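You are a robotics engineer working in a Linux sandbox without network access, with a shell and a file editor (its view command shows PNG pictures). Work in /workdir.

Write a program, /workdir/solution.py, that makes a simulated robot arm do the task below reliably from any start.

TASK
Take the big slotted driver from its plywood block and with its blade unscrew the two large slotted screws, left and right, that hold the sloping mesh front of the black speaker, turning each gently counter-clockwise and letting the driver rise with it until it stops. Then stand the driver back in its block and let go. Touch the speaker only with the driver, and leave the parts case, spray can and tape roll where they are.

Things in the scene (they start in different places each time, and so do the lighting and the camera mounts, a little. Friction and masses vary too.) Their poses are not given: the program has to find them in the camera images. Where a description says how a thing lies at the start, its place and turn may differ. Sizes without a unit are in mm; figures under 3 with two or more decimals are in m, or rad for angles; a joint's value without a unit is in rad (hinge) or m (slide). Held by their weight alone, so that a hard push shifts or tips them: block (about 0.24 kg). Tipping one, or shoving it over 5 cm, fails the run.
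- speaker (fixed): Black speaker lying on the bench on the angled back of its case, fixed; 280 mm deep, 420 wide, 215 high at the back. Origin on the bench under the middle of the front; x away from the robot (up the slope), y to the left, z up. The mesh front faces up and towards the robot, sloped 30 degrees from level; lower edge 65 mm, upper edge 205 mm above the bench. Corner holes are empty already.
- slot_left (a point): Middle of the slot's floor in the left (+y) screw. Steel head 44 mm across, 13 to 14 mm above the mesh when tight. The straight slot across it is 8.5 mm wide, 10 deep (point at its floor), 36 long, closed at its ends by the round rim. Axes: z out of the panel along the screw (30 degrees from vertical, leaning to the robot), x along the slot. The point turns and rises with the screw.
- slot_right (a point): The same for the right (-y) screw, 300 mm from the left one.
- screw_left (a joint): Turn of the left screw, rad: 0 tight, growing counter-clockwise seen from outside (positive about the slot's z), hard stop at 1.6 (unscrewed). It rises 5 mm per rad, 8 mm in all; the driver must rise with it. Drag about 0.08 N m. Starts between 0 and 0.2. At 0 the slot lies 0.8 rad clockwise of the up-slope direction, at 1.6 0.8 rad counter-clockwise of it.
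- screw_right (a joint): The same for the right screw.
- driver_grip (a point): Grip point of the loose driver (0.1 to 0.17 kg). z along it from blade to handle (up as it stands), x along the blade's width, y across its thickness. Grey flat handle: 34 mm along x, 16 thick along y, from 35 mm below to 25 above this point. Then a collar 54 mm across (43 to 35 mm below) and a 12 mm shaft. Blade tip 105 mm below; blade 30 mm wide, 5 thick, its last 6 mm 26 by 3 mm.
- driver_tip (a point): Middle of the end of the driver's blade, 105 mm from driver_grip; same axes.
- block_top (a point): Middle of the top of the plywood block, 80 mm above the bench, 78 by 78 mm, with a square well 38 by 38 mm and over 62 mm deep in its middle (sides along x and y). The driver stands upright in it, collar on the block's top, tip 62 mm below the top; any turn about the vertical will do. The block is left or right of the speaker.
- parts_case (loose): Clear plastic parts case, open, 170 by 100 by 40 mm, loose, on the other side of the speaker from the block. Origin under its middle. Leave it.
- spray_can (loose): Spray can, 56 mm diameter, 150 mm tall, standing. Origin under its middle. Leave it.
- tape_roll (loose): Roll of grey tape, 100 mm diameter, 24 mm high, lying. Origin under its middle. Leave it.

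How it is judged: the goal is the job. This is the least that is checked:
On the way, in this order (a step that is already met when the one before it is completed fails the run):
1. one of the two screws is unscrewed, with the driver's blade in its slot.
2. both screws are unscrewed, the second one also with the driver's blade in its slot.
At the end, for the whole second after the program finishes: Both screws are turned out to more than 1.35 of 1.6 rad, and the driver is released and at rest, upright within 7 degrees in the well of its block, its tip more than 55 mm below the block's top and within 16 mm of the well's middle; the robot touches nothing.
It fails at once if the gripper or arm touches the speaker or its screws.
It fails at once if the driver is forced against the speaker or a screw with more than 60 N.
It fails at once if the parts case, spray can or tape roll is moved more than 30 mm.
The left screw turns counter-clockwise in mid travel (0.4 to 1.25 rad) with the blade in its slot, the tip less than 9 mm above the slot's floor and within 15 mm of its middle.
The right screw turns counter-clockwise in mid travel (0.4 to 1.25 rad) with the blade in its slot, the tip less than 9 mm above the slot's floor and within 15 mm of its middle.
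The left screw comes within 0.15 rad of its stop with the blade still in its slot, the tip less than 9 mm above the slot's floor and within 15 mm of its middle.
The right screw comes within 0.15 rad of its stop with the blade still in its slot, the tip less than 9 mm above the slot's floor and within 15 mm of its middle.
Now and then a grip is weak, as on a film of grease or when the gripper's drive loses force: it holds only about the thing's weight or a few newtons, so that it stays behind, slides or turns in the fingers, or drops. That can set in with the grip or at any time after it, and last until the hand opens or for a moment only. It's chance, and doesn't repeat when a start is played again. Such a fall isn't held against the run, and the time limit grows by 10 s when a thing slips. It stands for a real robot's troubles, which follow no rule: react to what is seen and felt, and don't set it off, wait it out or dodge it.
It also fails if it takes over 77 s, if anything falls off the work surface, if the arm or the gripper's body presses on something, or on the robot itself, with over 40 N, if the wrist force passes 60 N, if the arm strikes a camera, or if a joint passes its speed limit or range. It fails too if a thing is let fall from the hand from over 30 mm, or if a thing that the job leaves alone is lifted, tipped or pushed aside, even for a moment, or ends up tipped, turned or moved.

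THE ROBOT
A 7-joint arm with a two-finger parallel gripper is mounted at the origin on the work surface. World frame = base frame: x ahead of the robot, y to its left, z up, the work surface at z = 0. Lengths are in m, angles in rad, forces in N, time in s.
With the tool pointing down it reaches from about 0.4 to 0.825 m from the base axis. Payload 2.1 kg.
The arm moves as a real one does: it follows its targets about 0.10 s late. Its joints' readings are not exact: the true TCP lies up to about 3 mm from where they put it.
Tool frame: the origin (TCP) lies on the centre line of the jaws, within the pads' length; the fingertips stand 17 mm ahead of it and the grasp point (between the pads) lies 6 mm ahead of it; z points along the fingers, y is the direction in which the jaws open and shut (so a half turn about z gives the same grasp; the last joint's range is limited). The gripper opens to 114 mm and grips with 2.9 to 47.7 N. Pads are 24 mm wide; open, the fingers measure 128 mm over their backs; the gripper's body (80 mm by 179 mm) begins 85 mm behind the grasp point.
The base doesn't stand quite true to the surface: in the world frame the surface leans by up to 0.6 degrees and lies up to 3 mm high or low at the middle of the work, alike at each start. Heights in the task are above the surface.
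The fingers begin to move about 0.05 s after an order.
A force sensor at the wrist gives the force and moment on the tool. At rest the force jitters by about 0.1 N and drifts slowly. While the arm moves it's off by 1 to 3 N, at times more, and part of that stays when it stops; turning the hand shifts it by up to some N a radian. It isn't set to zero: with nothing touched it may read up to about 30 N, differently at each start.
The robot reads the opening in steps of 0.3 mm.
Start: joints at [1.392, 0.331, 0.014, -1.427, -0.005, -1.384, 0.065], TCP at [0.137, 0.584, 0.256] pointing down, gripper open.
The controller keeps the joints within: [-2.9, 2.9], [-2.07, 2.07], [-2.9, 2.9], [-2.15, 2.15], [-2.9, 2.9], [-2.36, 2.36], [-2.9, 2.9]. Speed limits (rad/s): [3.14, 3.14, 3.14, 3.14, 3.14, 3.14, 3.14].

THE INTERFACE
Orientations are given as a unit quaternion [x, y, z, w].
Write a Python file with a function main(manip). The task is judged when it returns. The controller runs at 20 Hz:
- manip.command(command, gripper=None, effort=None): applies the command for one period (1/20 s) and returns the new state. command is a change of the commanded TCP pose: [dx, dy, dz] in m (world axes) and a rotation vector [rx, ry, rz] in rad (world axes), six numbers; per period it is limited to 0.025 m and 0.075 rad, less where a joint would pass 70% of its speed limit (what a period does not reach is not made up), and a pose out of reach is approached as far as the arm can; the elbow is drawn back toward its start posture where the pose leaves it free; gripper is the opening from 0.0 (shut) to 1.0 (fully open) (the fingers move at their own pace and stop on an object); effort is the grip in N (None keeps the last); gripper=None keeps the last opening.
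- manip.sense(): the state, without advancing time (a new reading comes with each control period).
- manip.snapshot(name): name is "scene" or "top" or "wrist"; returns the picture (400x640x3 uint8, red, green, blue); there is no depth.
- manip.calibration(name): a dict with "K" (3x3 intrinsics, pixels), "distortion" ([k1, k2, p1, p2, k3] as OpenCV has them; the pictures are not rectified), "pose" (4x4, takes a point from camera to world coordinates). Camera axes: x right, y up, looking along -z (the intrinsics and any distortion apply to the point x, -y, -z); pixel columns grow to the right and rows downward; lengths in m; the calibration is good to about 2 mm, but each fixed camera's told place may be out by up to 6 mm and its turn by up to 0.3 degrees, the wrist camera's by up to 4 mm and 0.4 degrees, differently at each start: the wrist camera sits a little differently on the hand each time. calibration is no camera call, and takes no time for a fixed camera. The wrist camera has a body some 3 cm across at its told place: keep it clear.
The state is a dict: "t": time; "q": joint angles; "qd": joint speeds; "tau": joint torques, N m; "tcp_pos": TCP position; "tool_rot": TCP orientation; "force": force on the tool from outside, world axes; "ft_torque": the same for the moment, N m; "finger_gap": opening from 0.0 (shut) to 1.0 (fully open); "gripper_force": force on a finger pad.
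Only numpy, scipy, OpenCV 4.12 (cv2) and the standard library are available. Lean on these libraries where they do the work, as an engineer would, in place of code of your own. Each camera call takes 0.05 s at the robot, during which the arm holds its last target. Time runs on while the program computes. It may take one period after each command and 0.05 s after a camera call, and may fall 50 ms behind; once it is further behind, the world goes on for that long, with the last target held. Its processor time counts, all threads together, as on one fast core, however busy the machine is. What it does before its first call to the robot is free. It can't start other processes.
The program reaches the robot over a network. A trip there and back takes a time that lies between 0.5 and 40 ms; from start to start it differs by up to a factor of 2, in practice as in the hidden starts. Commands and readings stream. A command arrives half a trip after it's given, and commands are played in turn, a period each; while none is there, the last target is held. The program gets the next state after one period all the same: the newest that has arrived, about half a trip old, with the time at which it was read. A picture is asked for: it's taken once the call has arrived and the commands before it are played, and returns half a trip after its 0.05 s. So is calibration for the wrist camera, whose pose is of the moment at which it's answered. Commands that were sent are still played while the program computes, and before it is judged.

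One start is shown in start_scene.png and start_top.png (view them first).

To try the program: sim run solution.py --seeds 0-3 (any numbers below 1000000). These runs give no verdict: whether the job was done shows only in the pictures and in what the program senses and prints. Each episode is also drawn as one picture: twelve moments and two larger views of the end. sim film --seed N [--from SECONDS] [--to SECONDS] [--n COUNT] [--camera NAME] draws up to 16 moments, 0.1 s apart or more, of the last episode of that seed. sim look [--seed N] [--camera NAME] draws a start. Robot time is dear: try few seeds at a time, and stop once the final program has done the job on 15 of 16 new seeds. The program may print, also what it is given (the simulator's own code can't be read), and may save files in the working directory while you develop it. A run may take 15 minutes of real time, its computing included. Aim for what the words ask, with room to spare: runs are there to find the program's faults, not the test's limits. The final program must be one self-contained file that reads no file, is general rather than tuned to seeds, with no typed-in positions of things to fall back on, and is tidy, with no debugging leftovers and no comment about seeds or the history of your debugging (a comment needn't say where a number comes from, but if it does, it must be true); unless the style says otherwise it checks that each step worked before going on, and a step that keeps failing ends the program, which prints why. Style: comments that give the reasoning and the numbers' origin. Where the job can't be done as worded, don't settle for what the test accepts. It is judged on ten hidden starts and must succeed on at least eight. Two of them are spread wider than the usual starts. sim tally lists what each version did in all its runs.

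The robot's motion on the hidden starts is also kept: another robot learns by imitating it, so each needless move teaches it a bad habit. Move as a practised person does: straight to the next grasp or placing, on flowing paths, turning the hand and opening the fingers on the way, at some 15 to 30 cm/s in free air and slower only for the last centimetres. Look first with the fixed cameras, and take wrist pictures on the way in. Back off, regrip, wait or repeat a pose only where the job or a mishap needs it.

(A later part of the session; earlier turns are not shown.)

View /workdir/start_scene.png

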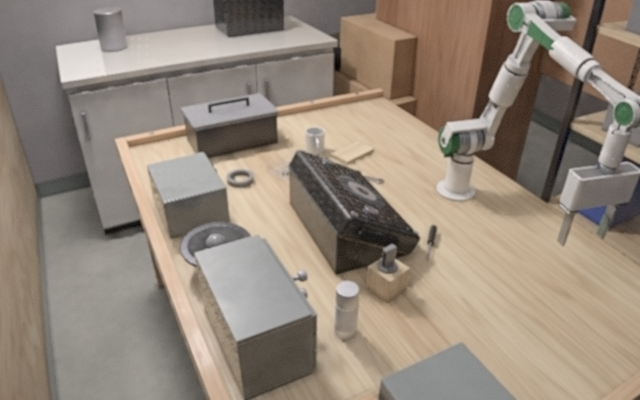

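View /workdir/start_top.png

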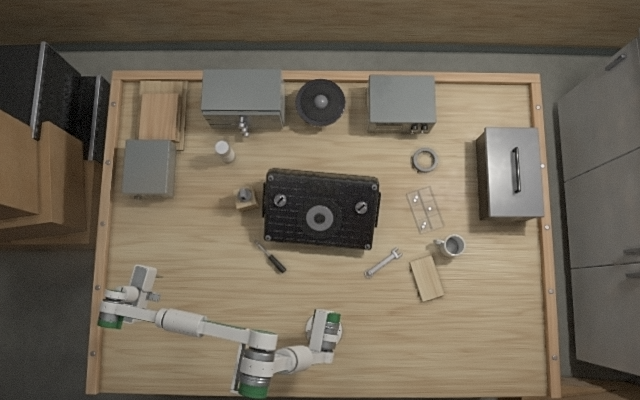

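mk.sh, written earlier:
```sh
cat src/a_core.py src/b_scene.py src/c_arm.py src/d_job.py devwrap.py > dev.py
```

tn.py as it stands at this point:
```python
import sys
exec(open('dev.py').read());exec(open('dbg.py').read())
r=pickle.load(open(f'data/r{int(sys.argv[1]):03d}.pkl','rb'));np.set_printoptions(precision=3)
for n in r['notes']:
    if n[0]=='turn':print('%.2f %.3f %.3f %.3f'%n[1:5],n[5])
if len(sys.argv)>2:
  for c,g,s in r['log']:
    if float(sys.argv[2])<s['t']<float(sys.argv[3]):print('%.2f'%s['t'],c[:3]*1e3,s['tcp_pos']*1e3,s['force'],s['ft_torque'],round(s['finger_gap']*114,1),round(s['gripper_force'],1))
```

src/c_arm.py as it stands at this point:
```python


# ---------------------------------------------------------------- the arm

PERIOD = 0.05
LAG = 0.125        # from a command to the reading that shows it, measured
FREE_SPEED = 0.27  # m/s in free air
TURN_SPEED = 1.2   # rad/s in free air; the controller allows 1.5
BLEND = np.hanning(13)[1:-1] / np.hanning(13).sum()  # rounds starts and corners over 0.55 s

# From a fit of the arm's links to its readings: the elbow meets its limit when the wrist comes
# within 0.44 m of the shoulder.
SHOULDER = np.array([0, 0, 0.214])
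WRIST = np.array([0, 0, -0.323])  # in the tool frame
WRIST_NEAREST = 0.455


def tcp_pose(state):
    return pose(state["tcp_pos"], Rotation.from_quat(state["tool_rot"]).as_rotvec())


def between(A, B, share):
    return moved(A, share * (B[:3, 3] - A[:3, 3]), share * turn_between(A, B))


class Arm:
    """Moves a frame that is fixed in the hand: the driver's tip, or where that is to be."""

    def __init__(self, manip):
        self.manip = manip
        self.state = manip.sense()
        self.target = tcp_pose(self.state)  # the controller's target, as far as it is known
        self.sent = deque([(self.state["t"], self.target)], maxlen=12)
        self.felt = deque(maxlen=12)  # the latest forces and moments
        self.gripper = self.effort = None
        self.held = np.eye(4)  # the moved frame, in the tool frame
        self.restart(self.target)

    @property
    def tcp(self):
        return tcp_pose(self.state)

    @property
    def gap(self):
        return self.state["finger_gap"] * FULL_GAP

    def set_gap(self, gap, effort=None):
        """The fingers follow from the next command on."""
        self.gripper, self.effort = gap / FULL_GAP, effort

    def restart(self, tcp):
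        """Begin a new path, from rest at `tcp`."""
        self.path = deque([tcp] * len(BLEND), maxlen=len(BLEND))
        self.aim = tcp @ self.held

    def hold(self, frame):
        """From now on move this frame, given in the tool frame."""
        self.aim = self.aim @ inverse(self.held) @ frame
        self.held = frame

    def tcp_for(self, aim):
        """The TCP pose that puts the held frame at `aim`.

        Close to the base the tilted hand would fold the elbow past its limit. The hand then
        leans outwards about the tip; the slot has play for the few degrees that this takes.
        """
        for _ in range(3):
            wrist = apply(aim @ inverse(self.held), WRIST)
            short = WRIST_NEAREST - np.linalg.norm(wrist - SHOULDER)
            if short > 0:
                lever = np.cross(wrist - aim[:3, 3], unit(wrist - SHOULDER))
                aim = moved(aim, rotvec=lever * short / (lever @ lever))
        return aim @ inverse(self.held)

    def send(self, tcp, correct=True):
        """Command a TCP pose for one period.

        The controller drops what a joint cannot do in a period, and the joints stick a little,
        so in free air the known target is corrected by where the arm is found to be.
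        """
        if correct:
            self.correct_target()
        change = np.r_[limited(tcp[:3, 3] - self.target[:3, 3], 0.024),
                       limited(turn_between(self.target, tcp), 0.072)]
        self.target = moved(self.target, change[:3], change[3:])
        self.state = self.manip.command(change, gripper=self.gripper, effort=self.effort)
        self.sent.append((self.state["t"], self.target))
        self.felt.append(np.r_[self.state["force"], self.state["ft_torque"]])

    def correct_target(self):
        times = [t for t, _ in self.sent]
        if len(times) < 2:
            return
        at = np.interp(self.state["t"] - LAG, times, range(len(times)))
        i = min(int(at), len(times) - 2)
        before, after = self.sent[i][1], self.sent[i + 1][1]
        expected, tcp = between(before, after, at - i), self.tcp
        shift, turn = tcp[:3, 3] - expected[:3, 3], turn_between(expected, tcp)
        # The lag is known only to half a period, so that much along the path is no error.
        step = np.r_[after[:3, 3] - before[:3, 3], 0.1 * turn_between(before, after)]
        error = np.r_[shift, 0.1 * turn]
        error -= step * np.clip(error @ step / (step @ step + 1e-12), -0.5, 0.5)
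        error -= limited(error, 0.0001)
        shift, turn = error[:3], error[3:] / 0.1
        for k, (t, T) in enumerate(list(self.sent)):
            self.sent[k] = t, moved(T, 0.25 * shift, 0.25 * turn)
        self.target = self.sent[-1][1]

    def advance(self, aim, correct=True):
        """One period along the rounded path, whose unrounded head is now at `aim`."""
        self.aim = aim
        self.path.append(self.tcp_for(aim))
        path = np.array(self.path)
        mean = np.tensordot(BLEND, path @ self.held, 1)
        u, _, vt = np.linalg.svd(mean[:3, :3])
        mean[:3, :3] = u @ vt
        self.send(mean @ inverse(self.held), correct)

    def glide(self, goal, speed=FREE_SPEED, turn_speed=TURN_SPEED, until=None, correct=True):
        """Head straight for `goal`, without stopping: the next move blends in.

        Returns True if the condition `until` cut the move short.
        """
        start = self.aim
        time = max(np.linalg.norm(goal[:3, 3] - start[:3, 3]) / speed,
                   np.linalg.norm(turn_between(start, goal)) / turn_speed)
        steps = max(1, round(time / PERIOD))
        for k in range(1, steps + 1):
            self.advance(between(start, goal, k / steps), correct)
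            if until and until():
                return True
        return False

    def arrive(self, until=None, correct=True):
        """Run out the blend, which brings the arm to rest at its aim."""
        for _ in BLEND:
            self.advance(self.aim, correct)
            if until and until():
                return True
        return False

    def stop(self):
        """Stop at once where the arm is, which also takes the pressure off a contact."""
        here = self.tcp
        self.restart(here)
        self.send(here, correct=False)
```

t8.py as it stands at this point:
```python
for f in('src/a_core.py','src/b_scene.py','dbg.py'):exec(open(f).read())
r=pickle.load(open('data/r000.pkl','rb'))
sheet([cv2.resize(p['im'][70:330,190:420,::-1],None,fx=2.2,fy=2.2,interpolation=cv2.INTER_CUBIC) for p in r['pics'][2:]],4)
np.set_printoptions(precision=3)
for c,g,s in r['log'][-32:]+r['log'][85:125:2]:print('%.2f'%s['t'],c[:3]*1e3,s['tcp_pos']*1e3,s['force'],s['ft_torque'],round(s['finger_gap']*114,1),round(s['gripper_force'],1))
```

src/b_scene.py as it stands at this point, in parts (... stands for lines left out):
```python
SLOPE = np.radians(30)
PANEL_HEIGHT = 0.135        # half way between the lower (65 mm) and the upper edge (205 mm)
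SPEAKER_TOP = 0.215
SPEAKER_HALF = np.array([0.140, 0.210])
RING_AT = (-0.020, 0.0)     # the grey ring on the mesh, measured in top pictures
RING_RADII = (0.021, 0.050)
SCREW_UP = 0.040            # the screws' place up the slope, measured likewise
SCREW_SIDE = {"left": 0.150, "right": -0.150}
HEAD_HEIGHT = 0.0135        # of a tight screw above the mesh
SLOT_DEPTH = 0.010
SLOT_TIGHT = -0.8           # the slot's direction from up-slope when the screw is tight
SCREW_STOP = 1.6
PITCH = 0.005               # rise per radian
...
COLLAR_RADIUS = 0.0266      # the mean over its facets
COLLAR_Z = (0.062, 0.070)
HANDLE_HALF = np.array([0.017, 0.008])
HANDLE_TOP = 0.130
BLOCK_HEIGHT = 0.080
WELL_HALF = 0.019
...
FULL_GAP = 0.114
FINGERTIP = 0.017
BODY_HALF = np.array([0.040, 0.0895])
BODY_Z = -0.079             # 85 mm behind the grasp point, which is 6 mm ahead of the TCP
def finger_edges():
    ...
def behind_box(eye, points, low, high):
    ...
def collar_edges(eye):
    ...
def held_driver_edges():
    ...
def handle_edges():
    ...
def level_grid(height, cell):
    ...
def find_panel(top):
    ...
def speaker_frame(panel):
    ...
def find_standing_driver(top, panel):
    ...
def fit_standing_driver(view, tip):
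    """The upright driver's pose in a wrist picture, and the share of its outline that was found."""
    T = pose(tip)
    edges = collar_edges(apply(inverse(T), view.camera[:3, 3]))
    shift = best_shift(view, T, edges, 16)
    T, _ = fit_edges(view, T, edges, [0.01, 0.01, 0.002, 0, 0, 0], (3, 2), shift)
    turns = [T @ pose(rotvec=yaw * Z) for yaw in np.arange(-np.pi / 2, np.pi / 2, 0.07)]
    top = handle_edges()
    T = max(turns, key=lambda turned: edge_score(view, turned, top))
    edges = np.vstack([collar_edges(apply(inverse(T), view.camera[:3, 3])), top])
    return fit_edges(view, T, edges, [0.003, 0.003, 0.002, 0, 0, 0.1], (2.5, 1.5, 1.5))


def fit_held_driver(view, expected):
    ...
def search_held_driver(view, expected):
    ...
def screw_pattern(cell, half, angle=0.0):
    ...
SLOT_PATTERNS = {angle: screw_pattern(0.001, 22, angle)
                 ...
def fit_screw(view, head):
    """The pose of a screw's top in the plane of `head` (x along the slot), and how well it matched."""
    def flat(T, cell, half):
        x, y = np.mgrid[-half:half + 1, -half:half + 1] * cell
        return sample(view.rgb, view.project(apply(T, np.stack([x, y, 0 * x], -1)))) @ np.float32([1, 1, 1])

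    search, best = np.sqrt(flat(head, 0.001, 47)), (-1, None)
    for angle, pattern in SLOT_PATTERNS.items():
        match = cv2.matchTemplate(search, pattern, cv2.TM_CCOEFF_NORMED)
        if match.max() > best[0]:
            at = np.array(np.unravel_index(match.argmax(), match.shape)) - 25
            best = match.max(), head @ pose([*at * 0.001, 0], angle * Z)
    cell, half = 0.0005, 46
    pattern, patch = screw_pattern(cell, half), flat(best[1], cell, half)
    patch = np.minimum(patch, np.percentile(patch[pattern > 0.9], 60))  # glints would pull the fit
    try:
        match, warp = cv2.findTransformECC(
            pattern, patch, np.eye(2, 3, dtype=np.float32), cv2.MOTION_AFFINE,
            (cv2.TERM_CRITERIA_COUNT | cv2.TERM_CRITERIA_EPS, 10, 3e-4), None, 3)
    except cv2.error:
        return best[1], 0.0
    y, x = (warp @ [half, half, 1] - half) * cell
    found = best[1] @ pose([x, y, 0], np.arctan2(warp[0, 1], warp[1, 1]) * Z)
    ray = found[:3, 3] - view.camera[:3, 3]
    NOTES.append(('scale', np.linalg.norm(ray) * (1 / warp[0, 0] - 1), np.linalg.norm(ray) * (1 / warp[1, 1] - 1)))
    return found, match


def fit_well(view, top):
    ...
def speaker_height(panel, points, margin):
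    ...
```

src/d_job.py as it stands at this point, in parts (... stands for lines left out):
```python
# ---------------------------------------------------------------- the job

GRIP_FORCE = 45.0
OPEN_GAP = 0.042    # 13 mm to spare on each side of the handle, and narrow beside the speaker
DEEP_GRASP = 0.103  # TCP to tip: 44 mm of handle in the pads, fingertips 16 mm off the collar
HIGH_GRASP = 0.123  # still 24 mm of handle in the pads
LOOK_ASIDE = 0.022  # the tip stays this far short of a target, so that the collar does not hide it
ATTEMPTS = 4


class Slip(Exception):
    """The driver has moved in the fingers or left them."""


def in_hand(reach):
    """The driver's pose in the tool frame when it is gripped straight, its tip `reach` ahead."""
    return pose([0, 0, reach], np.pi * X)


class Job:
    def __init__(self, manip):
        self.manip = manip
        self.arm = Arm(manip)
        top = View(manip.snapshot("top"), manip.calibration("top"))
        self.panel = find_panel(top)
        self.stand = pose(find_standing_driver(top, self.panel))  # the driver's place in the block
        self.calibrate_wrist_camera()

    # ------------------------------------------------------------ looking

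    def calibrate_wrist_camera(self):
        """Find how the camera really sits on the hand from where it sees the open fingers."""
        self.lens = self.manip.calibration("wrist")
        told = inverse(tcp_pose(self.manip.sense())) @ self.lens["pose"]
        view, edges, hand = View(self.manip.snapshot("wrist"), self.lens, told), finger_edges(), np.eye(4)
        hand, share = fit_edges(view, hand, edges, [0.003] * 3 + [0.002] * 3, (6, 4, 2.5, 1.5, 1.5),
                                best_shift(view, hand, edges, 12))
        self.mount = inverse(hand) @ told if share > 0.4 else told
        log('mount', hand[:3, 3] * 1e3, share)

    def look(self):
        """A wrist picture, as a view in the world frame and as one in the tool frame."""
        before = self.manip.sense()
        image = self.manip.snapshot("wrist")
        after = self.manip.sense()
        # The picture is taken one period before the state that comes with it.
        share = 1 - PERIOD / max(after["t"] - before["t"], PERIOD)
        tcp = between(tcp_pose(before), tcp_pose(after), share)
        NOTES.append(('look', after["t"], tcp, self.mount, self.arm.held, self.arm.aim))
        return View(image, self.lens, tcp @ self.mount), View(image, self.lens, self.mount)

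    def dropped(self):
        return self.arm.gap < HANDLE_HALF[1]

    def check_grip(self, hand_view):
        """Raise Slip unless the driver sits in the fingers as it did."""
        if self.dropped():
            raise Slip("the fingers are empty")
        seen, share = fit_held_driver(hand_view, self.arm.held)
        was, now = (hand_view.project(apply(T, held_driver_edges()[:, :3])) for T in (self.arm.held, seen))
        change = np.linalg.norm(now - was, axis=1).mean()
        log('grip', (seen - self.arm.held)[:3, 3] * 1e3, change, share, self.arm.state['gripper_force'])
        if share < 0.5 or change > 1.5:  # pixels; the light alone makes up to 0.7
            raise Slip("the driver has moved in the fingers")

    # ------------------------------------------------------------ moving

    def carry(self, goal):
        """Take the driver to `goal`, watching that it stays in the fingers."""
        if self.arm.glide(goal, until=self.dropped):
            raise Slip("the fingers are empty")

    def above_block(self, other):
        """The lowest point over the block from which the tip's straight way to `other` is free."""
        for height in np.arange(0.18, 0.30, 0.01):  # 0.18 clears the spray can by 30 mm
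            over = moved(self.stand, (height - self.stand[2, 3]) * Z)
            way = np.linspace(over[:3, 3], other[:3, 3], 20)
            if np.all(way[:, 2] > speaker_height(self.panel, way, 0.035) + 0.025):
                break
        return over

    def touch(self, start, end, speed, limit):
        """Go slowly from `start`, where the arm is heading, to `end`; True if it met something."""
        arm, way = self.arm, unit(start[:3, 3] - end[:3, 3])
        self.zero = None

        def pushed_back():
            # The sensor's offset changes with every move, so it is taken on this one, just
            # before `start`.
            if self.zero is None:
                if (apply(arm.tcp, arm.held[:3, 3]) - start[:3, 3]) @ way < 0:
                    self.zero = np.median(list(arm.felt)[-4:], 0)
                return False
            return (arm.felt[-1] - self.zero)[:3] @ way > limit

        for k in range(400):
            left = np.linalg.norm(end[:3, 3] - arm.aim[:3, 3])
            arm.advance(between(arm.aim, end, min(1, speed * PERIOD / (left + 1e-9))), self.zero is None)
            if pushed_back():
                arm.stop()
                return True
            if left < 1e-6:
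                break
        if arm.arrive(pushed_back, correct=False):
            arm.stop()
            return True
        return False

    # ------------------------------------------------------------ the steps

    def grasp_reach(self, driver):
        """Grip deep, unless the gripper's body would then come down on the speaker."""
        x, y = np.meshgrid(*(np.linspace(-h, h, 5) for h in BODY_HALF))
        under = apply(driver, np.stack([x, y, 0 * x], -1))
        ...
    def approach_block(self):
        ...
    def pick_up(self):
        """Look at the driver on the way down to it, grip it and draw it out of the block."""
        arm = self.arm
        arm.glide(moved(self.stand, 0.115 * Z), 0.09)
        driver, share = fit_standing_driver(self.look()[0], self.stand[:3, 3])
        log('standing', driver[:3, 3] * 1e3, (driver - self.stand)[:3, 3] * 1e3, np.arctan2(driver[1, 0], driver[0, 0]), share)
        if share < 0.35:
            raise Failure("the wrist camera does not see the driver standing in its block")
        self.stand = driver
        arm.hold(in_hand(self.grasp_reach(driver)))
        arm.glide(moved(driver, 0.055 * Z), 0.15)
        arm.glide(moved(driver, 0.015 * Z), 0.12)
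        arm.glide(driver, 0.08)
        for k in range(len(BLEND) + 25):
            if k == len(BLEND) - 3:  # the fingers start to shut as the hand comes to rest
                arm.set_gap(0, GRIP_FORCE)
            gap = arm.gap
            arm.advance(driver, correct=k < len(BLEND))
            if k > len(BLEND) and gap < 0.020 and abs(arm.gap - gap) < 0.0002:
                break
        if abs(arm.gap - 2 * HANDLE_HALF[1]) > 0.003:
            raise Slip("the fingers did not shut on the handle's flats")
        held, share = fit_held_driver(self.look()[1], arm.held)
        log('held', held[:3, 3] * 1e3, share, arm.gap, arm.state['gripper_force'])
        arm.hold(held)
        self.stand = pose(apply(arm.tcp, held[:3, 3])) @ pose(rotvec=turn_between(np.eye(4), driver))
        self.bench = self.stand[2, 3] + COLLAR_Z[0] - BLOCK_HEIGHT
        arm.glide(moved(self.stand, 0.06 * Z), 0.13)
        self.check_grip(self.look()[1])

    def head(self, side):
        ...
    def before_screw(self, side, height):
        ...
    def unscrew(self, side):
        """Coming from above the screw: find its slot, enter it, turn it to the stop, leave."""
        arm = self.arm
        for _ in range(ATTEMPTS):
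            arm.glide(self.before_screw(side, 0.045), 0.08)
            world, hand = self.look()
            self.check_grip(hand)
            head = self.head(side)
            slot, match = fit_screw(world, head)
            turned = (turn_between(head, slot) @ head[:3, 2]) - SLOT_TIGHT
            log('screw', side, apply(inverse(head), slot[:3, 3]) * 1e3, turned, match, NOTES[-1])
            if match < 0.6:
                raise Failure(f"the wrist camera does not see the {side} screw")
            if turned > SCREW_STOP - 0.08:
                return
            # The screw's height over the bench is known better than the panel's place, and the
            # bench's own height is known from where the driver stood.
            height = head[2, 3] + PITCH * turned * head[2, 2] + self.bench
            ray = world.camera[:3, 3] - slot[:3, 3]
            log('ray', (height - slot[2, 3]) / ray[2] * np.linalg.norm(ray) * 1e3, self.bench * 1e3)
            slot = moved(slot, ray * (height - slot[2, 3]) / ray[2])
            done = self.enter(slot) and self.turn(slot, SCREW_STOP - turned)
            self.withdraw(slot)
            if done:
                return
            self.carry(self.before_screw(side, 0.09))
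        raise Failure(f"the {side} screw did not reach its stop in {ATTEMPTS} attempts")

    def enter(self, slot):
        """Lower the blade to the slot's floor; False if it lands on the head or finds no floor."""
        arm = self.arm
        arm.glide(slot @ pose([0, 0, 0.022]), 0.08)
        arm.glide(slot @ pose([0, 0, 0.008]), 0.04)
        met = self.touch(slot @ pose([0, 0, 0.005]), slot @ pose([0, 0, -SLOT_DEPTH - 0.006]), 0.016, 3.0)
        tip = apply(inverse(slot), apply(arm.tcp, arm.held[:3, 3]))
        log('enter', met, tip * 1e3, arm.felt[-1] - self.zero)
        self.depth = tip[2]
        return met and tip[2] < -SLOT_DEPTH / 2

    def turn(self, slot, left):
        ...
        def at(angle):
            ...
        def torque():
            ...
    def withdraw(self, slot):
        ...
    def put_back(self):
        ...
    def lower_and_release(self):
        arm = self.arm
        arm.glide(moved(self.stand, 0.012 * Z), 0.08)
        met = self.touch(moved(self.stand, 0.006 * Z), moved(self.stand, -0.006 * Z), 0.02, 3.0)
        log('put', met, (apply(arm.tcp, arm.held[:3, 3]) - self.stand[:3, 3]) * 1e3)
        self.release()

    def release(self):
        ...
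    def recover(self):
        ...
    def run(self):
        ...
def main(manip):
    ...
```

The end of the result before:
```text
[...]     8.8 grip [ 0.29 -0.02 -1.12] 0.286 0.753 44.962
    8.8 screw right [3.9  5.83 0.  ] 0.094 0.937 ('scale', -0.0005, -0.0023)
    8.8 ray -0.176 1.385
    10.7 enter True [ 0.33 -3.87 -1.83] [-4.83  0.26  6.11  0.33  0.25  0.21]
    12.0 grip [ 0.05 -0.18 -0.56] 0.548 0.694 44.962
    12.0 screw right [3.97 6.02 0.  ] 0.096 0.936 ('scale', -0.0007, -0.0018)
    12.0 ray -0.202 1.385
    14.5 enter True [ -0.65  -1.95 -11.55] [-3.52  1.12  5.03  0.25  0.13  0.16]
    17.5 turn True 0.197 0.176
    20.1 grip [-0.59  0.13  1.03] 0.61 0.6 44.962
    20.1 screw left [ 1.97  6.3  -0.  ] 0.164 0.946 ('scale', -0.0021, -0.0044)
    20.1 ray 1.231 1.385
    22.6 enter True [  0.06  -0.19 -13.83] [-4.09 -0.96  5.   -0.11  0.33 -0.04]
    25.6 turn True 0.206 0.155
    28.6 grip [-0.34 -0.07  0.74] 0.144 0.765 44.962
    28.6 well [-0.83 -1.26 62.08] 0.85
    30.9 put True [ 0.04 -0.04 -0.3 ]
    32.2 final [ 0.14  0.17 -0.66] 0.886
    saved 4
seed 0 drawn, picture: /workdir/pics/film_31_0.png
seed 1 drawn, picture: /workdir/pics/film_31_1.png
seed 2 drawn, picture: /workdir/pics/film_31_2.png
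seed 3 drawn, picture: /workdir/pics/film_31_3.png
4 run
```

```bash
cd /workdir; cat > tt.py <<'E'
import sys
exec(open('dev.py').read());exec(open('dbg.py').read())
r=pickle.load(open(f'data/r{int(sys.argv[1]):03d}.pkl','rb'));np.set_printoptions(precision=2)
T=tcp(r['pics'][0]['s0']);H=[];ts=[];tip=[0,0,.1]
for c,g,s in r['log']:
    T=moved(T,c[:3],c[3:]);H.append(T);ts.append(s['t'])
    if float(sys.argv[2])<s['t']<float(sys.argv[3]):
        a=np.interp(s['t']-.125,ts,range(len(ts)));i=min(int(a),len(ts)-2);E=between(H[i],H[i+1],a-i);M=tcp(s)
        print('%.2f'%s['t'],c[:3]@M[:3,:3]*1e3,'err',(apply(M,tip)-apply(E,tip))@M[:3,:3]*1e3,turn_between(E,M)@M[:3,:3]*1e3,s['qd'])
E
python3 tt.py 4 7.6 11
```

```text
7.65 [ -1.52  -2.91 -11.58] err [ 1.51  0.99 -2.89] [-0.83 -0.68  1.78] [-0.06 -0.2   0.08  0.33 -0.03 -0.48  0.08]
7.70 [-2.37 -4.65 -9.9 ] err [ 1.7   0.77 -2.61] [-0.45  1.12  2.51] [-0.04 -0.24  0.08  0.24  0.01 -0.38  0.1 ]
7.75 [-3.27 -6.52 -8.07] err [ 1.74  0.89 -2.26] [-0.99  2.8   2.99] [-0.01 -0.3   0.07  0.1   0.07 -0.25  0.12]
7.80 [-4.12 -8.35 -6.29] err [ 1.65  0.47 -1.95] [0.05 4.15 3.87] [ 0.   -0.37  0.07 -0.02  0.17 -0.15  0.16]
7.85 [-4.82 -9.75 -4.81] err [ 2.94  0.74 -2.91] [0.19 8.12 4.83] [ 0.04 -0.47  0.05 -0.21  0.2   0.16  0.2 ]
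7.90 [ -5.64 -10.87  -3.48] err [ 3.54  1.17 -3.6 ] [ 0.05 10.6   5.26] [ 0.09 -0.55  0.04 -0.42  0.27  0.24  0.23]
7.95 [ -5.98 -11.39  -2.57] err [ 3.41  1.2  -3.7 ] [ 0.27 10.82  5.  ] [ 0.13 -0.61  0.03 -0.57  0.31  0.41  0.26]
8.00 [ -5.97 -11.45  -2.25] err [ 2.84  0.99 -3.77] [0.53 9.33 4.03] [ 0.17 -0.65  0.04 -0.67  0.33  0.44  0.28]
8.05 [ -5.89 -11.41  -2.09] err [ 0.4   0.6  -3.97] [1.1  3.06 2.72] [ 0.19 -0.67  0.03 -0.74  0.34  0.49  0.29]
8.10 [ -5.59 -11.52  -1.98] err [ 0.93  0.63 -4.05] [0.69 3.9  1.55] [ 0.2  -0.67  0.04 -0.73  0.32  0.64  0.31]
8.15 [ -5.79 -11.46  -1.87] err [ 1.09  0.47 -4.16] [0.64 4.06 0.02] [ 0.22 -0.68  0.04 -0.75  0.32  0.66  0.31]
8.20 [ -5.91 -11.44  -1.77] err [ 1.22  0.33 -4.18] [ 0.55  4.18 -1.75] [ 0.23 -0.68  0.05 -0.75  0.31  0.69  0.32]
8.25 [ -5.94 -11.29  -1.6 ] err [ 1.19  0.22 -4.2 ] [ 0.46  3.74 -2.34] [ 0.24 -0.68  0.06 -0.75  0.29  0.7   0.36]
8.30 [ -5.77 -10.82  -1.25] err [ 1.26  0.11 -4.2 ] [ 0.37  3.61 -2.56] [ 0.24 -0.67  0.07 -0.74  0.27  0.71  0.39]
8.35 [-5.33 -9.88 -0.68] err [ 1.36  0.14 -4.17] [ 0.03  3.24 -3.16] [ 0.25 -0.65  0.09 -0.72  0.23  0.72  0.4 ]
8.40 [-4.58 -8.47  0.09] err [ 1.48  0.54 -4.12] [-1.29  2.47 -4.74] [ 0.26 -0.61  0.09 -0.68  0.17  0.7   0.39]
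8.45 [-3.59 -6.72  1.  ] err [ 1.35  1.34 -4.06] [-4.05  0.95 -8.25] [ 0.21 -0.54  0.13 -0.61  0.13  0.62  0.37]
8.50 [-2.48 -4.85  1.95] err [ 1.63  1.55 -3.88] [-4.74 -0.15 -9.97] [ 0.19 -0.43  0.11 -0.53  0.17  0.6   0.32]
8.55 [-1.56 -3.03  2.77] err [ 1.64  1.24 -3.68] [-3.67 -1.75 -9.95] [ 0.15 -0.31  0.09 -0.43  0.18  0.52  0.26]
8.60 [-0.81 -1.56  3.42] err [ 1.64  0.53 -3.43] [-1.67 -3.06 -9.01] [ 0.11 -0.19  0.07 -0.32  0.17  0.43  0.18]
8.65 [-0.33 -0.55  3.87] err [ 1.61  0.4  -3.2 ] [-1.65 -4.01 -9.73] [ 0.08 -0.08  0.06 -0.23  0.06  0.35  0.09]
8.70 [-0.05 -0.01  4.12] err [ 1.75  0.58 -2.99] [-2.06 -4.17 -9.75] [ 0.05  0.    0.04 -0.17  0.05  0.3   0.09]
8.75 [0.04 0.16 4.16] err [ 2.34  1.1  -3.13] [-3.06 -2.21 -9.3 ] [ 0.04  0.04  0.02 -0.12 -0.02  0.25  0.05]
8.88 [0.01 0.09 4.09] err [ 2.46  4.08 -4.47] [-5.63 -0.99 -3.6 ] [ 0.01  0.05 -0.04 -0.05  0.06  0.08  0.02]
8.93 [ 0.13 -0.59  4.04] err [ 3.17  5.13 -4.33] [-5.76  0.64  0.01] [-0.05  0.07  0.02 -0.03  0.06  0.15 -0.  ]
8.97 [ 0.22 -0.79  3.94] err [ 4.28  6.04 -2.89] [-6.45  2.46  2.43] [ 0.01  0.11  0.01 -0.04  0.05  0.14  0.03]
9.03 [ 0.36 -0.94  3.8 ] err [ 3.39  5.   -1.36] [-5.08  0.41  3.13] [ 0.03  0.13  0.05 -0.04  0.07  0.14 -0.03]
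9.07 [ 1.04 -0.75  3.48] err [ 2.66  3.87 -0.72] [-4.08 -1.12  2.51] [ 0.03  0.14  0.05 -0.02  0.05  0.14 -0.03]
9.12 [ 1.64 -0.58  3.14] err [ 2.28  3.14 -0.23] [-3.54 -2.05  1.96] [ 0.03  0.14  0.05  0.    0.04  0.13 -0.03]
9.18 [ 2.12 -0.56  2.88] err [1.9  2.7  0.28] [-3.25 -2.66  1.66] [ 0.03  0.15  0.04 -0.    0.03  0.11 -0.02]
9.22 [ 2.58 -0.57  2.63] err [0.18 2.68 1.2 ] [-3.37 -5.42  1.72] [ 0.02  0.15  0.03  0.    0.03  0.09 -0.02]
9.28 [ 3.13 -0.65  2.34] err [-1.7   2.75  2.12] [-3.61 -8.59  1.76] [ 0.01  0.16  0.02  0.06  0.02  0.08 -0.01]
9.32 [ 3.42 -0.7   2.14] err [-1.71  2.35  2.32] [-3.27 -8.56  1.44] [-0.    0.16  0.02  0.11  0.02  0.08 -0.  ]
9.38 [ 3.01 -0.56  2.11] err [-0.96  1.77  2.09] [-2.72 -7.27  0.86] [-0.    0.16  0.02  0.14  0.02  0.07  0.  ]
9.43 [ 2.38 -0.38  2.18] err [-0.41  1.17  1.83] [-2.1  -6.27  0.11] [-0.01  0.15  0.02  0.14  0.02  0.06  0.  ]
9.47 [ 1.8  -0.19  2.22] err [-0.11  0.71  1.64] [-1.62 -5.66 -0.62] [-0.01  0.14  0.02  0.12  0.01  0.05  0.  ]
9.53 [ 1.25 -0.02  2.22] err [0.13 0.41 1.5 ] [-1.3  -5.18 -1.17] [-0.01  0.13  0.02  0.09  0.01  0.06  0.01]
9.57 [0.68 0.12 2.16] err [0.22 0.19 1.39] [-1.06 -4.92 -1.2 ] [-0.01  0.12  0.02  0.07  0.01  0.06  0.01]
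9.62 [0.27 0.21 2.08] err [ 0.22 -0.01  1.33] [-0.84 -4.77 -1.34] [-0.01  0.1   0.02  0.04  0.01  0.06  0.  ]
9.68 [0.01 0.27 1.98] err [ 0.16 -0.26  1.3 ] [-0.61 -4.78 -1.53] [-0.01  0.08  0.03  0.01  0.02  0.07 -0.  ]
9.72 [-0.12  0.3   1.84] err [ 0.07 -0.58  1.3 ] [-0.33 -4.9  -1.64] [-0.01  0.07  0.03 -0.    0.01  0.06 -0.  ]
9.78 [-0.15  0.32  1.67] err [ 0.25 -1.12  1.2 ] [ 0.1  -4.81 -1.76] [-0.01  0.06  0.03  0.    0.02  0.07 -0.  ]
9.82 [-0.19  0.37  1.45] err [ 0.92 -1.94  0.94] [ 0.82 -3.87 -2.67] [-0.01  0.05  0.03  0.    0.01  0.07 -0.01]
9.88 [-0.29  0.45  1.21] err [ 1.5  -2.77  0.64] [ 1.58 -3.11 -3.58] [ 0.02  0.04 -0.   -0.    0.    0.06 -0.02]
9.93 [-0.33  0.5   0.98] err [ 2.24 -3.25  0.18] [ 2.02 -2.09 -4.11] [ 0.    0.04  0.    0.    0.01  0.06 -0.01]
9.97 [-0.39  0.45  0.86] err [ 2.95 -3.3  -0.19] [ 2.15 -0.92 -4.03] [-0.01  0.03 -0.   -0.02  0.01  0.04 -0.01]
10.03 [-0.42  0.34  0.91] err [ 2.76 -2.79 -0.22] [ 1.72 -1.28 -3.45] [-0.02  0.02  0.   -0.04  0.01  0.03 -0.01]
10.07 [-0.27  0.14  0.88] err [ 2.43 -2.12 -0.09] [ 1.2  -1.76 -2.64] [-0.02  0.02  0.   -0.04  0.01  0.03 -0.01]
10.12 [-0.13 -0.03  0.83] err [ 2.28 -1.32 -0.  ] [ 0.61 -1.93 -1.6 ] [-0.02  0.02 -0.   -0.03  0.01  0.03 -0.01]
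10.18 [-0.08 -0.17  0.83] err [ 2.29 -0.36 -0.01] [-0.17 -1.81 -0.51] [-0.    0.02 -0.01 -0.03  0.    0.03 -0.01]
10.22 [-0.  -0.   0.8] err [ 2.18  0.38 -0.04] [-0.71 -1.87  0.52] [ 0.    0.02 -0.01 -0.02  0.01  0.03 -0.01]
10.28 [-0.  -0.   0.8] err [ 2.08  0.85 -0.03] [-1.04 -1.94  1.17] [ 0.    0.02  0.   -0.01  0.01  0.03 -0.01]
10.32 [-0.  -0.   0.8] err [1.94 1.03 0.03] [-1.16 -2.12  1.43] [ 0.    0.02  0.01 -0.01  0.01  0.03 -0.01]
10.38 [-0.  -0.   0.8] err [1.74 0.93 0.13] [-1.11 -2.39  1.23] [-0.    0.02  0.02 -0.01  0.01  0.03 -0.01]
10.43 [-0.  -0.   0.8] err [1.55 0.82 0.2 ] [-0.99 -2.65  1.17] [ 0.01  0.02  0.   -0.01  0.    0.03 -0.01]
10.47 [-0.  -0.   0.8] err [1.53 1.09 0.19] [-1.25 -2.65  1.43] [-0.    0.02  0.   -0.01  0.    0.03 -0.01]
10.53 [-0.  -0.   0.8] err [1.61 1.5  0.13] [-1.55 -2.5   1.97] [-0.01  0.02  0.   -0.01  0.01  0.03 -0.01]
10.57 [-0.  -0.   0.8] err [1.66 1.86 0.02] [-1.85 -2.45  2.37] [-0.    0.02 -0.01  0.01  0.01 -0.   -0.  ]
10.62 [-0.  -0.   0.8] err [ 1.8   1.93 -0.64] [-1.39 -2.37  3.43] [-0.    0.01 -0.02  0.    0.05  0.   -0.  ]
10.68 [ 0.03  3.52 -3.06] err [ 2.13  2.03 -1.35] [ 0.36 -1.72  7.63] [ 0.03  0.01 -0.09  0.    0.11  0.03 -0.  ]
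10.72 [ 0.   -0.   -0.01] err [ 3.21  3.06 -2.33] [ 0.95  0.52 12.32] [-0.04  0.01 -0.01  0.01 -0.04  0.02 -0.05]
10.78 [ 0.   -0.   -0.05] err [ 3.65  3.08 -1.34] [-0.77  1.14  8.68] [-0.02  0.    0.   -0.01 -0.04 -0.01 -0.08]
10.82 [ 0.   -0.   -0.16] err [3.4  1.55 0.2 ] [0.56 0.63 6.69] [-0.01  0.    0.   -0.    0.01 -0.01  0.04]
10.88 [ 0.   -0.01 -0.36] err [3.14 1.77 0.24] [ 0.04 -0.04  7.13] [-0.01 -0.    0.01 -0.   -0.02 -0.01  0.05]
10.93 [ 0.   -0.01 -0.67] err [2.83 2.06 0.35] [-1.01 -0.82  6.63] [-0.   -0.    0.01 -0.   -0.05 -0.02  0.08]
10.97 [ 0.   -0.   -1.07] err [2.14 2.81 0.58] [-3.4  -2.26  4.34] [ 0.   -0.01  0.01 -0.01 -0.1  -0.04  0.12]
```

```bash
cd /workdir; python3 - <<'E'
s=open('src/c_arm.py').read()
s=s.replace('''        self.state = self.manip.command(change, gripper=self.gripper, effort=self.effort)
''','''        self.state = self.manip.command(change, gripper=self.gripper, effort=self.effort)
        last, held_target = self.sent[-1]
        if self.state["t"] - last > 1.5 * PERIOD:  # a picture came between: the target stood still
            self.sent.append((self.state["t"] - PERIOD, held_target))
        NOTES.append(('send', self.state["t"], tcp, self.tcp, self.held))
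''')
s=s.replace("moved(T, 0.25 * shift, 0.25 * turn)","moved(T, 0.4 * shift, 0.4 * turn)")
s=s.replace('''    @property
    def gap''','''    @property
    def tip(self):
        """Where the moved frame's origin is, by the latest reading."""
        return apply(self.tcp, self.held[:3, 3])

    @property
    def gap''')
open('src/c_arm.py','w').write(s)

s=open('src/b_scene.py').read()
s=s.replace('''    T = pose(tip)
    edges = collar_edges(apply(inverse(T), view.camera[:3, 3]))
    shift = best_shift(view, T, edges, 16)
    T, _ = fit_edges(view, T, edges, [0.01, 0.01, 0.002, 0, 0, 0], (3, 2), shift)
''','''    edges = collar_edges(view.camera[:3, 3] - tip)
    steps = np.arange(-0.028, 0.0281, 0.002)  # the top camera is out by up to some 20 mm
    tries = shifted(pose(tip), lattice(steps, steps, 0))
    inner, outer = (sample(view.rgb, view.project(apply(tries, edges[::2, :3] * [k, k, 1])))
                    for k in (0.9, 1.1))
    woodier = (outer - inner) @ [1, 0, -1] / (outer[..., 0] + 20)
    T = tries[np.argmax(np.tanh(woodier / 0.15).mean(1))]
    T, _ = fit_edges(view, T, edges, [0.005, 0.005, 0.002, 0, 0, 0], (3, 2))
''').replace("[0.003, 0.003, 0.002, 0, 0, 0.1], (2.5, 1.5, 1.5))","[0.003, 0.003, 0.003, 0, 0, 0.1], (2.5, 1.5, 1.5))")
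s=s.replace('''    T = max(turns, key=lambda turned: edge_score(view, turned, top))''','''    T = turns[np.argmax(edge_score(view, turns, top))]''').replace("turns = [T @ pose(rotvec=yaw * Z) for yaw in np.arange(-np.pi / 2, np.pi / 2, 0.07)]","turns = np.array([T @ pose(rotvec=yaw * Z) for yaw in np.arange(-np.pi / 2, np.pi / 2, 0.07)])")
s=s.replace('''    ray = found[:3, 3] - view.camera[:3, 3]
    NOTES.append(('scale', np.linalg.norm(ray) * (1 / warp[0, 0] - 1), np.linalg.norm(ray) * (1 / warp[1, 1] - 1)))
    return found, match''','''    ray = found[:3, 3] - view.camera[:3, 3]
    NOTES.append(('scale', np.linalg.norm(ray) * (1 / warp[0, 0] - 1), np.linalg.norm(ray) * (1 / warp[1, 1] - 1)))
    return found, 1 / warp[1, 1] + 0.016, match''').replace("return best[1], 0.0","return best[1], 1.0, 0.0")
open('src/b_scene.py','w').write(s)

s=open('src/d_job.py').read()
s=s.replace("slot, match = fit_screw","slot, further, match = fit_screw")
a=s.index("            # The screw's height over");b=s.index("            done = self.enter")
s=s[:a]+'''            ray = slot[:3, 3] - world.camera[:3, 3]
            by_height = (head[2, 3] + PITCH * turned * head[2, 2] - slot[2, 3]) / ray[2]
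            log('ray', by_height * np.linalg.norm(ray) * 1e3, (further - 1) * np.linalg.norm(ray) * 1e3, self.bench * 1e3)
            slot = moved(slot, ray * (0.4 * by_height + 0.6 * (further - 1)))
            self.panel = moved(self.panel, (slot - head)[:3, 3] * [1, 1, 0])
'''+s[b:]
s=s.replace('''        self.stand = driver
''','''        # The top camera's error is much the same at the speaker as at the block.
        self.panel = moved(self.panel, (driver - self.stand)[:3, 3] * [1, 1, 0])
        self.stand = driver
''')
a=s.index("    def touch");b=s.index("    # ------------------------------------------------------------ the steps")
s=s[:a]+'''    def touch(self, frame, start, end, speed, mouth=None):
        """Go down the z axis of `frame` from `start` to `end`; True if the tip met something.

        Joints that reverse stick for a moment and pull the tip some 2 mm aside. If there is an
        opening to hit at the height `mouth`, the tip waits above it until that is corrected.
        """
        arm, axis = self.arm, frame[:3, 2]
        height, zero, waited = apply(inverse(frame), arm.aim[:3, 3])[2], None, 0
        for _ in range(200):
            tip = apply(inverse(frame), arm.tip)
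            if zero is None and tip[2] < start:
                # The sensor's offset changes with every move, so it is taken on this one.
                zero = np.median(list(arm.felt)[-4:], 0)
            if zero is not None and (arm.felt[-1] - zero)[:3] @ axis > TOUCH_FORCE:
                arm.stop()
                return True
            if tip[2] < end + 0.002:
                break
            over_mouth = mouth is not None and mouth - 0.002 < tip[2] < mouth + 0.009
            if over_mouth and abs(tip[1]) > 0.0012 and waited < 20:
                waited += 1
            else:
                height = max(height - speed * PERIOD, end)
            arm.advance(frame @ pose([0, 0, height]), correct=mouth is not None and tip[2] > mouth - 0.004)
        arm.stop()
        return False

'''+s[b:]
s=s.replace('''        met = self.touch(slot @ pose([0, 0, 0.005]), slot @ pose([0, 0, -SLOT_DEPTH - 0.006]), 0.016, 3.0)
        tip = apply(inverse(slot), apply(arm.tcp, arm.held[:3, 3]))
        log('enter', met, tip * 1e3, arm.felt[-1] - self.zero)
''','''        met = self.touch(slot, 0.006, -SLOT_DEPTH - 0.009, 0.016, mouth=0.0)
        tip = apply(inverse(slot), arm.tip)
        log('enter', met, tip * 1e3)
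''').replace("arm.glide(slot @ pose([0, 0, 0.008]), 0.04)","arm.glide(slot @ pose([0, 0, 0.009]), 0.04)")
s=s.replace("self.touch(moved(self.stand, 0.006 * Z), moved(self.stand, -0.006 * Z), 0.02, 3.0)","self.touch(self.stand, 0.006, -0.008, 0.02)")
s=s.replace("ATTEMPTS = 4","TOUCH_FORCE = 3.0   # above the sensor's wander on a slow move\nATTEMPTS = 4")
open('src/d_job.py','w').write(s)
E
sh mk.sh; cat > te.py <<'E'
import sys
exec(open('dev.py').read());exec(open('dbg.py').read())
import matplotlib;matplotlib.use('Agg');import matplotlib.pyplot as plt
E
python3 -c "import matplotlib" ; sim run dev.py --seeds 1,3,6,7,8,9 | grep -v -e mount -e 'grip \[' -e picture
```

```text
seed 1: ran (50.78 s, 0.33 s of it while the program computed)
  peaks (forces smoothed over 0.04 s; joint_speed as a share of its limit): {'wrist_N': 10.94, 'joint_speed': 0.65}
  printed:
    5.1 standing [ 450.5  -493.71   18.76] [  7.5  -15.71   0.76] -0.325 0.57
    6.9 held [ 1.69 -0.23 98.56] 0.741 0.016 44.889
    10.2 SLIP the driver has moved in the fingers
    10.8 search [ -8.69  -0.24 101.46] 0.078 0.8
    13.4 well [-1.97  1.38 62.01] 1.0
    15.7 put True [ 0.4  -0.33  1.03]
    17.0 standing [ 450.49 -492.15   19.17] [ 0.64  0.03 -1.96] -0.349 0.747
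    18.9 held [ 1.27 -0.2  99.52] 0.729 0.016 44.935
    22.2 screw right [0.3  5.35 0.  ] 0.123 0.889 ('scale', 0.0003, -0.0023)
    22.2 ray -0.422 3.123 3.923
    23.9 enter True [ 1.51 -6.05  2.69]
    25.3 screw right [-0.22  0.17  0.  ] 0.12 0.888 ('scale', 0.0001, -0.0028)
    25.3 ray -0.693 2.666 3.923
    27.5 enter True [-0.07 -0.24 -7.32]
    30.6 turn True 0.195 0.191
    33.1 screw left [-1.41 -0.07  0.  ] 0.207 0.812 ('scale', 0.0018, -0.001)
    33.1 ray -1.759 4.448 3.923
    34.8 enter True [ 3.06 -4.36  1.82]
    36.2 screw left [-0.96 -0.08  0.  ] 0.206 0.808 ('scale', 0.0021, -0.0009)
    36.2 ray -1.508 4.563 3.923
    38.9 enter True [ 1.08  1.53 -8.3 ]
    41.7 turn True 0.184 0.147
    45.7 well [-1.07 -0.09 62.  ] 1.0
    48.0 put True [-0.22  0.16 -0.14]
    49.3 final [ 0.73 -0.51  0.61] 0.646
    saved 7
seed 3: ran (61.44 s, 0.43 s of it while the program computed)
  peaks (forces smoothed over 0.04 s; joint_speed as a share of its limit): {'wrist_N': 8.95, 'joint_speed': 0.64}
  printed:
    4.7 standing [ 530.   -329.47   16.88] [ 0.    7.53 -1.12] -0.339 0.747
    6.5 held [ 1.32 -0.08 98.6 ] 0.788 0.016 44.963
    8.8 screw right [ 2.83 -1.6   0.  ] 0.098 0.935 ('scale', -0.0016, -0.0022)
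    8.8 ray 1.095 3.182 1.617
    11.0 enter True [ 0.09 -2.35  0.77]
    12.3 SLIP the driver has moved in the fingers
    12.9 search [-8.04  0.04 94.77] 0.09 0.776
    14.5 well [-1.09 -1.37 62.13] 1.0
    16.7 put True [ 0.28 -0.46  3.02]
    18.1 standing [ 529.81 -329.36   18.11] [-0.47  0.65 -1.51] -0.362 0.785
    19.9 held [ -0.27  -0.18 102.79] 0.8 0.016 44.965
    22.3 screw right [ 0.09 -0.74 -0.  ] 0.097 0.936 ('scale', -0.0034, -0.0032)
    22.3 ray -0.414 2.244 -0.198
    24.1 enter True [ 0.29 -3.87  1.73]
    25.5 SLIP the driver has moved in the fingers
    26.1 search [ -8.88  -0.06 100.17] 0.083 0.812
    27.6 well [ 0.11 -0.52 62.11] 0.75
    29.8 put True [ 0.12 -0.34  4.13]
    31.1 standing [ 529.69 -328.84   17.43] [-0.52  0.55 -0.37] -0.371 0.81
    32.9 held [  0.14  -0.12 101.59] 0.812 0.016 44.954
    35.2 screw right [-0.2  -0.75  0.  ] 0.098 0.936 ('scale', -0.0022, -0.0047)
    35.2 ray -0.575 0.779 0.381
    37.3 enter True [-2.28  3.3  -0.05]
    38.6 screw right [ 0.25  0.02 -0.  ] 0.096 0.938 ('scale', -0.0033, -0.0044)
    38.6 ray -0.321 0.997 0.381
    41.7 enter True [ 0.79 -1.61 -9.92]
    44.7 turn True 0.197 0.164
    47.2 screw left [-2.49 -0.05 -0.  ] 0.169 0.948 ('scale', -0.004, -0.0061)
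    47.2 ray -2.168 -0.62 0.381
    50.4 enter True [ -0.05   1.62 -12.35]
    53.4 turn True 0.213 0.183
    56.4 well [-0.31 -1.57 62.07] 0.875
    58.7 put True [-0.17  0.18 -0.06]
    60.0 final [-0.03  0.29 -0.15] 0.823
    saved 9
seed 6: ran (29.69 s, 0.24 s of it while the program computed)
  peaks (forces smoothed over 0.04 s; joint_speed as a share of its limit): {'wrist_N': 12.0, 'joint_speed': 0.5}
  printed:
    2.8 standing [586.47 337.5   16.23] [ 8.47  8.5  -1.77] -0.462 0.696
    4.7 held [ -0.72  -0.41 123.52] 0.812 0.016 44.983
    7.2 screw left [-7.    0.38  0.  ] 0.107 0.797 ('scale', -0.0008, -0.0046)
    7.2 ray -4.34 1.201 -5.045
    9.7 enter True [ -0.55   1.36 -11.92]
    12.7 turn True 0.189 0.154
    15.2 screw right [ 0.25 -1.57  0.  ] 0.146 0.755 ('scale', 0.0005, -0.0016)
    15.2 ray -0.556 4.171 -5.045
    17.8 enter True [  0.61   0.03 -10.05]
    20.7 turn True 0.211 0.13
    24.7 well [-2.15 -1.36 62.21] 1.0
    27.1 put True [-1.1   2.26 -0.08]
    28.2 final [-0.81  2.64 -0.53] 0.705
    saved 6
seed 7: ran (72.45 s, 0.46 s of it while the program computed)
  peaks (forces smoothed over 0.04 s; joint_speed as a share of its limit): {'wrist_N': 36.17, 'joint_speed': 0.6}
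  printed:
    4.8 standing [ 393.35 -431.07   19.27] [-1.65  1.93  1.27] 0.596 0.737
    6.8 held [ 1.91 -0.14 99.37] 0.518 0.016 44.85
    9.9 screw right [2.78 3.64 0.  ] 0.118 0.923 ('scale', -0.0002, -0.0038)
    9.9 ray 0.976 1.583 4.091
    11.9 enter True [-0.51 -0.6  -4.69]
    13.3 screw right [ 0.1 -0.   0. ] 0.123 0.925 ('scale', -0.003, -0.0055)
    13.3 ray -0.531 -0.031 4.091
    15.7 enter True [ 0.13 -0.23 -8.32]
    18.7 turn True 0.201 0.156
    21.3 SLIP the driver has moved in the fingers
    21.9 search [  1.46   0.09 100.98] 0.004 0.694
    25.3 SLIP the driver has moved in the fingers
    25.9 search [-1.93 -0.22 97.78] 0.034 0.812
    26.8 well [-1.08 -1.36 61.93] 1.0
    29.0 put True [0.41 0.39 2.11]
    30.3 standing [ 394.93 -431.28   21.24] [ 1.1   0.19 -0.85] 0.519 0.722
    32.1 held [  1.    -0.14 103.45] 0.612 0.016 44.888
    32.7 SLIP the driver has moved in the fingers
    33.3 search [-1.78  0.14 94.15] 0.054 0.753
    44.3 put False [ 4.88 -6.46  8.5 ]
    45.6 standing [ 398.19 -439.1    19.74] [ 2.51 -7.72 -0.76] 0.473 0.785
    47.4 held [ 2.58  0.02 97.97] 0.612 0.016 44.896
    48.0 SLIP the driver has moved in the fingers
    48.6 search [-2.1   0.02 94.48] 0.047 0.776
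    50.1 put True [-1.39  0.78  4.29]
    51.5 standing [ 401.18 -437.54   23.61] [-0.05  0.33 -1.18] 0.485 0.747
    53.3 held [ 0.32 -0.05 97.94] 0.647 0.016 44.892
    57.5 screw left [-4.92  8.25 -0.  ] 0.12 0.922 ('scale', -0.0032, -0.0063)
    57.5 ray -3.268 -0.855 10.591
    59.6 enter True [-0.29  1.75 -3.38]
    60.9 screw left [-0.2   0.04  0.  ] 0.128 0.925 ('scale', -0.0003, -0.0046)
    60.9 ray -0.723 0.862 10.591
    63.4 enter True [ 0.21  2.08 -3.81]
    64.8 screw left [-0.11 -0.12  0.  ] 0.122 0.925 ('scale', -0.0003, -0.0046)
    64.8 ray -0.641 0.827 10.591
    66.9 enter True [-0.7   0.63 -3.91]
    68.2 screw left [-0.17 -0.22  0.  ] 0.129 0.923 ('scale', -0.0007, -0.0038)
    68.2 ray -0.711 1.676 10.591
    70.3 enter True [-0.43  0.6  -3.43]
    Stopped: the left screw did not reach its stop in 4 attempts
    saved 10
seed 8: ran (28.37 s, 0.08 s of it while the program computed)
  peaks (forces smoothed over 0.04 s; joint_speed as a share of its limit): {'wrist_N': 14.45, 'joint_speed': 0.54}
  printed:
    2.3 standing [469.66 413.06  16.65] [-0.34  6.06 -1.35] -0.251 0.775
    4.1 held [ -2.28  -0.13 105.95] 0.765 0.016 44.95
    6.3 screw left [0.1  1.47 0.  ] 0.098 0.956 ('scale', -0.0014, -0.002)
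    6.3 ray -0.414 3.61 -6.852
    8.9 enter True [ -0.19   0.49 -13.83]
    12.0 turn True 0.202 0.181
    14.6 screw right [ 0.47 -1.6  -0.  ] 0.13 0.948 ('scale', -0.0018, -0.0019)
    14.6 ray -0.362 3.628 -6.852
    17.2 enter True [ -0.03  -0.15 -11.39]
    20.2 turn True 0.196 0.124
    23.4 well [ 2.36 -1.82 62.23] 1.0
    25.7 put True [-0.61  0.61  0.04]
    27.0 final [-0.56  0.27 -0.1 ] 0.81
    saved 8
seed 9: ran (37.91 s, 0.2 s of it while the program computed)
  peaks (forces smoothed over 0.04 s; joint_speed as a share of its limit): {'wrist_N': 11.24, 'joint_speed': 0.5}
  printed:
    2.2 standing [407.93 352.4   18.16] [-5.07  2.4   0.16] 0.045 0.713
    4.0 held [ -2.88  -0.08 105.24] 0.729 0.016 44.966
    4.6 SLIP the driver has moved in the fingers
    5.2 search [ -3.81  -0.25 107.54] -0.001 0.765
    7.0 put True [-1.28 -1.2  -2.28]
    8.3 standing [405.79 351.09  13.95] [ 0.66 -1.06 -0.54] 0.058 0.646
    10.1 held [ -1.62  -0.14 104.91] 0.776 0.016 44.832
    12.5 screw left [-3.42 -0.53  0.  ] 0.036 0.951 ('scale', -0.0039, -0.0041)
    12.5 ray -2.043 1.413 -5.631
    15.0 enter True [  0.08  -0.02 -11.27]
    18.1 turn True 0.204 0.147
    20.7 screw right [ 1.67 -1.04  0.  ] 0.091 0.963 ('scale', -0.0014, -0.0037)
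    20.7 ray 0.487 1.819 -5.631
    22.6 enter True [-2.59  6.66  0.26]
    23.9 screw right [-0.56 -0.44  0.  ] 0.098 0.961 ('scale', -0.003, -0.0051)
    23.9 ray -0.773 0.399 -5.631
    26.5 enter True [  0.3    0.03 -10.12]
    29.6 turn True 0.213 0.209
    32.8 well [ 1.25 -2.   62.14] 1.0
    35.2 put True [-1.57  1.79 -0.13]
    36.5 final [-0.18  1.79  1.04] 0.722
    saved 11
6 run
Traceback (most recent call last):
  File "<string>", line 1, in <module>
    import matplotlib
ModuleNotFoundError: No module named 'matplotlib'
```

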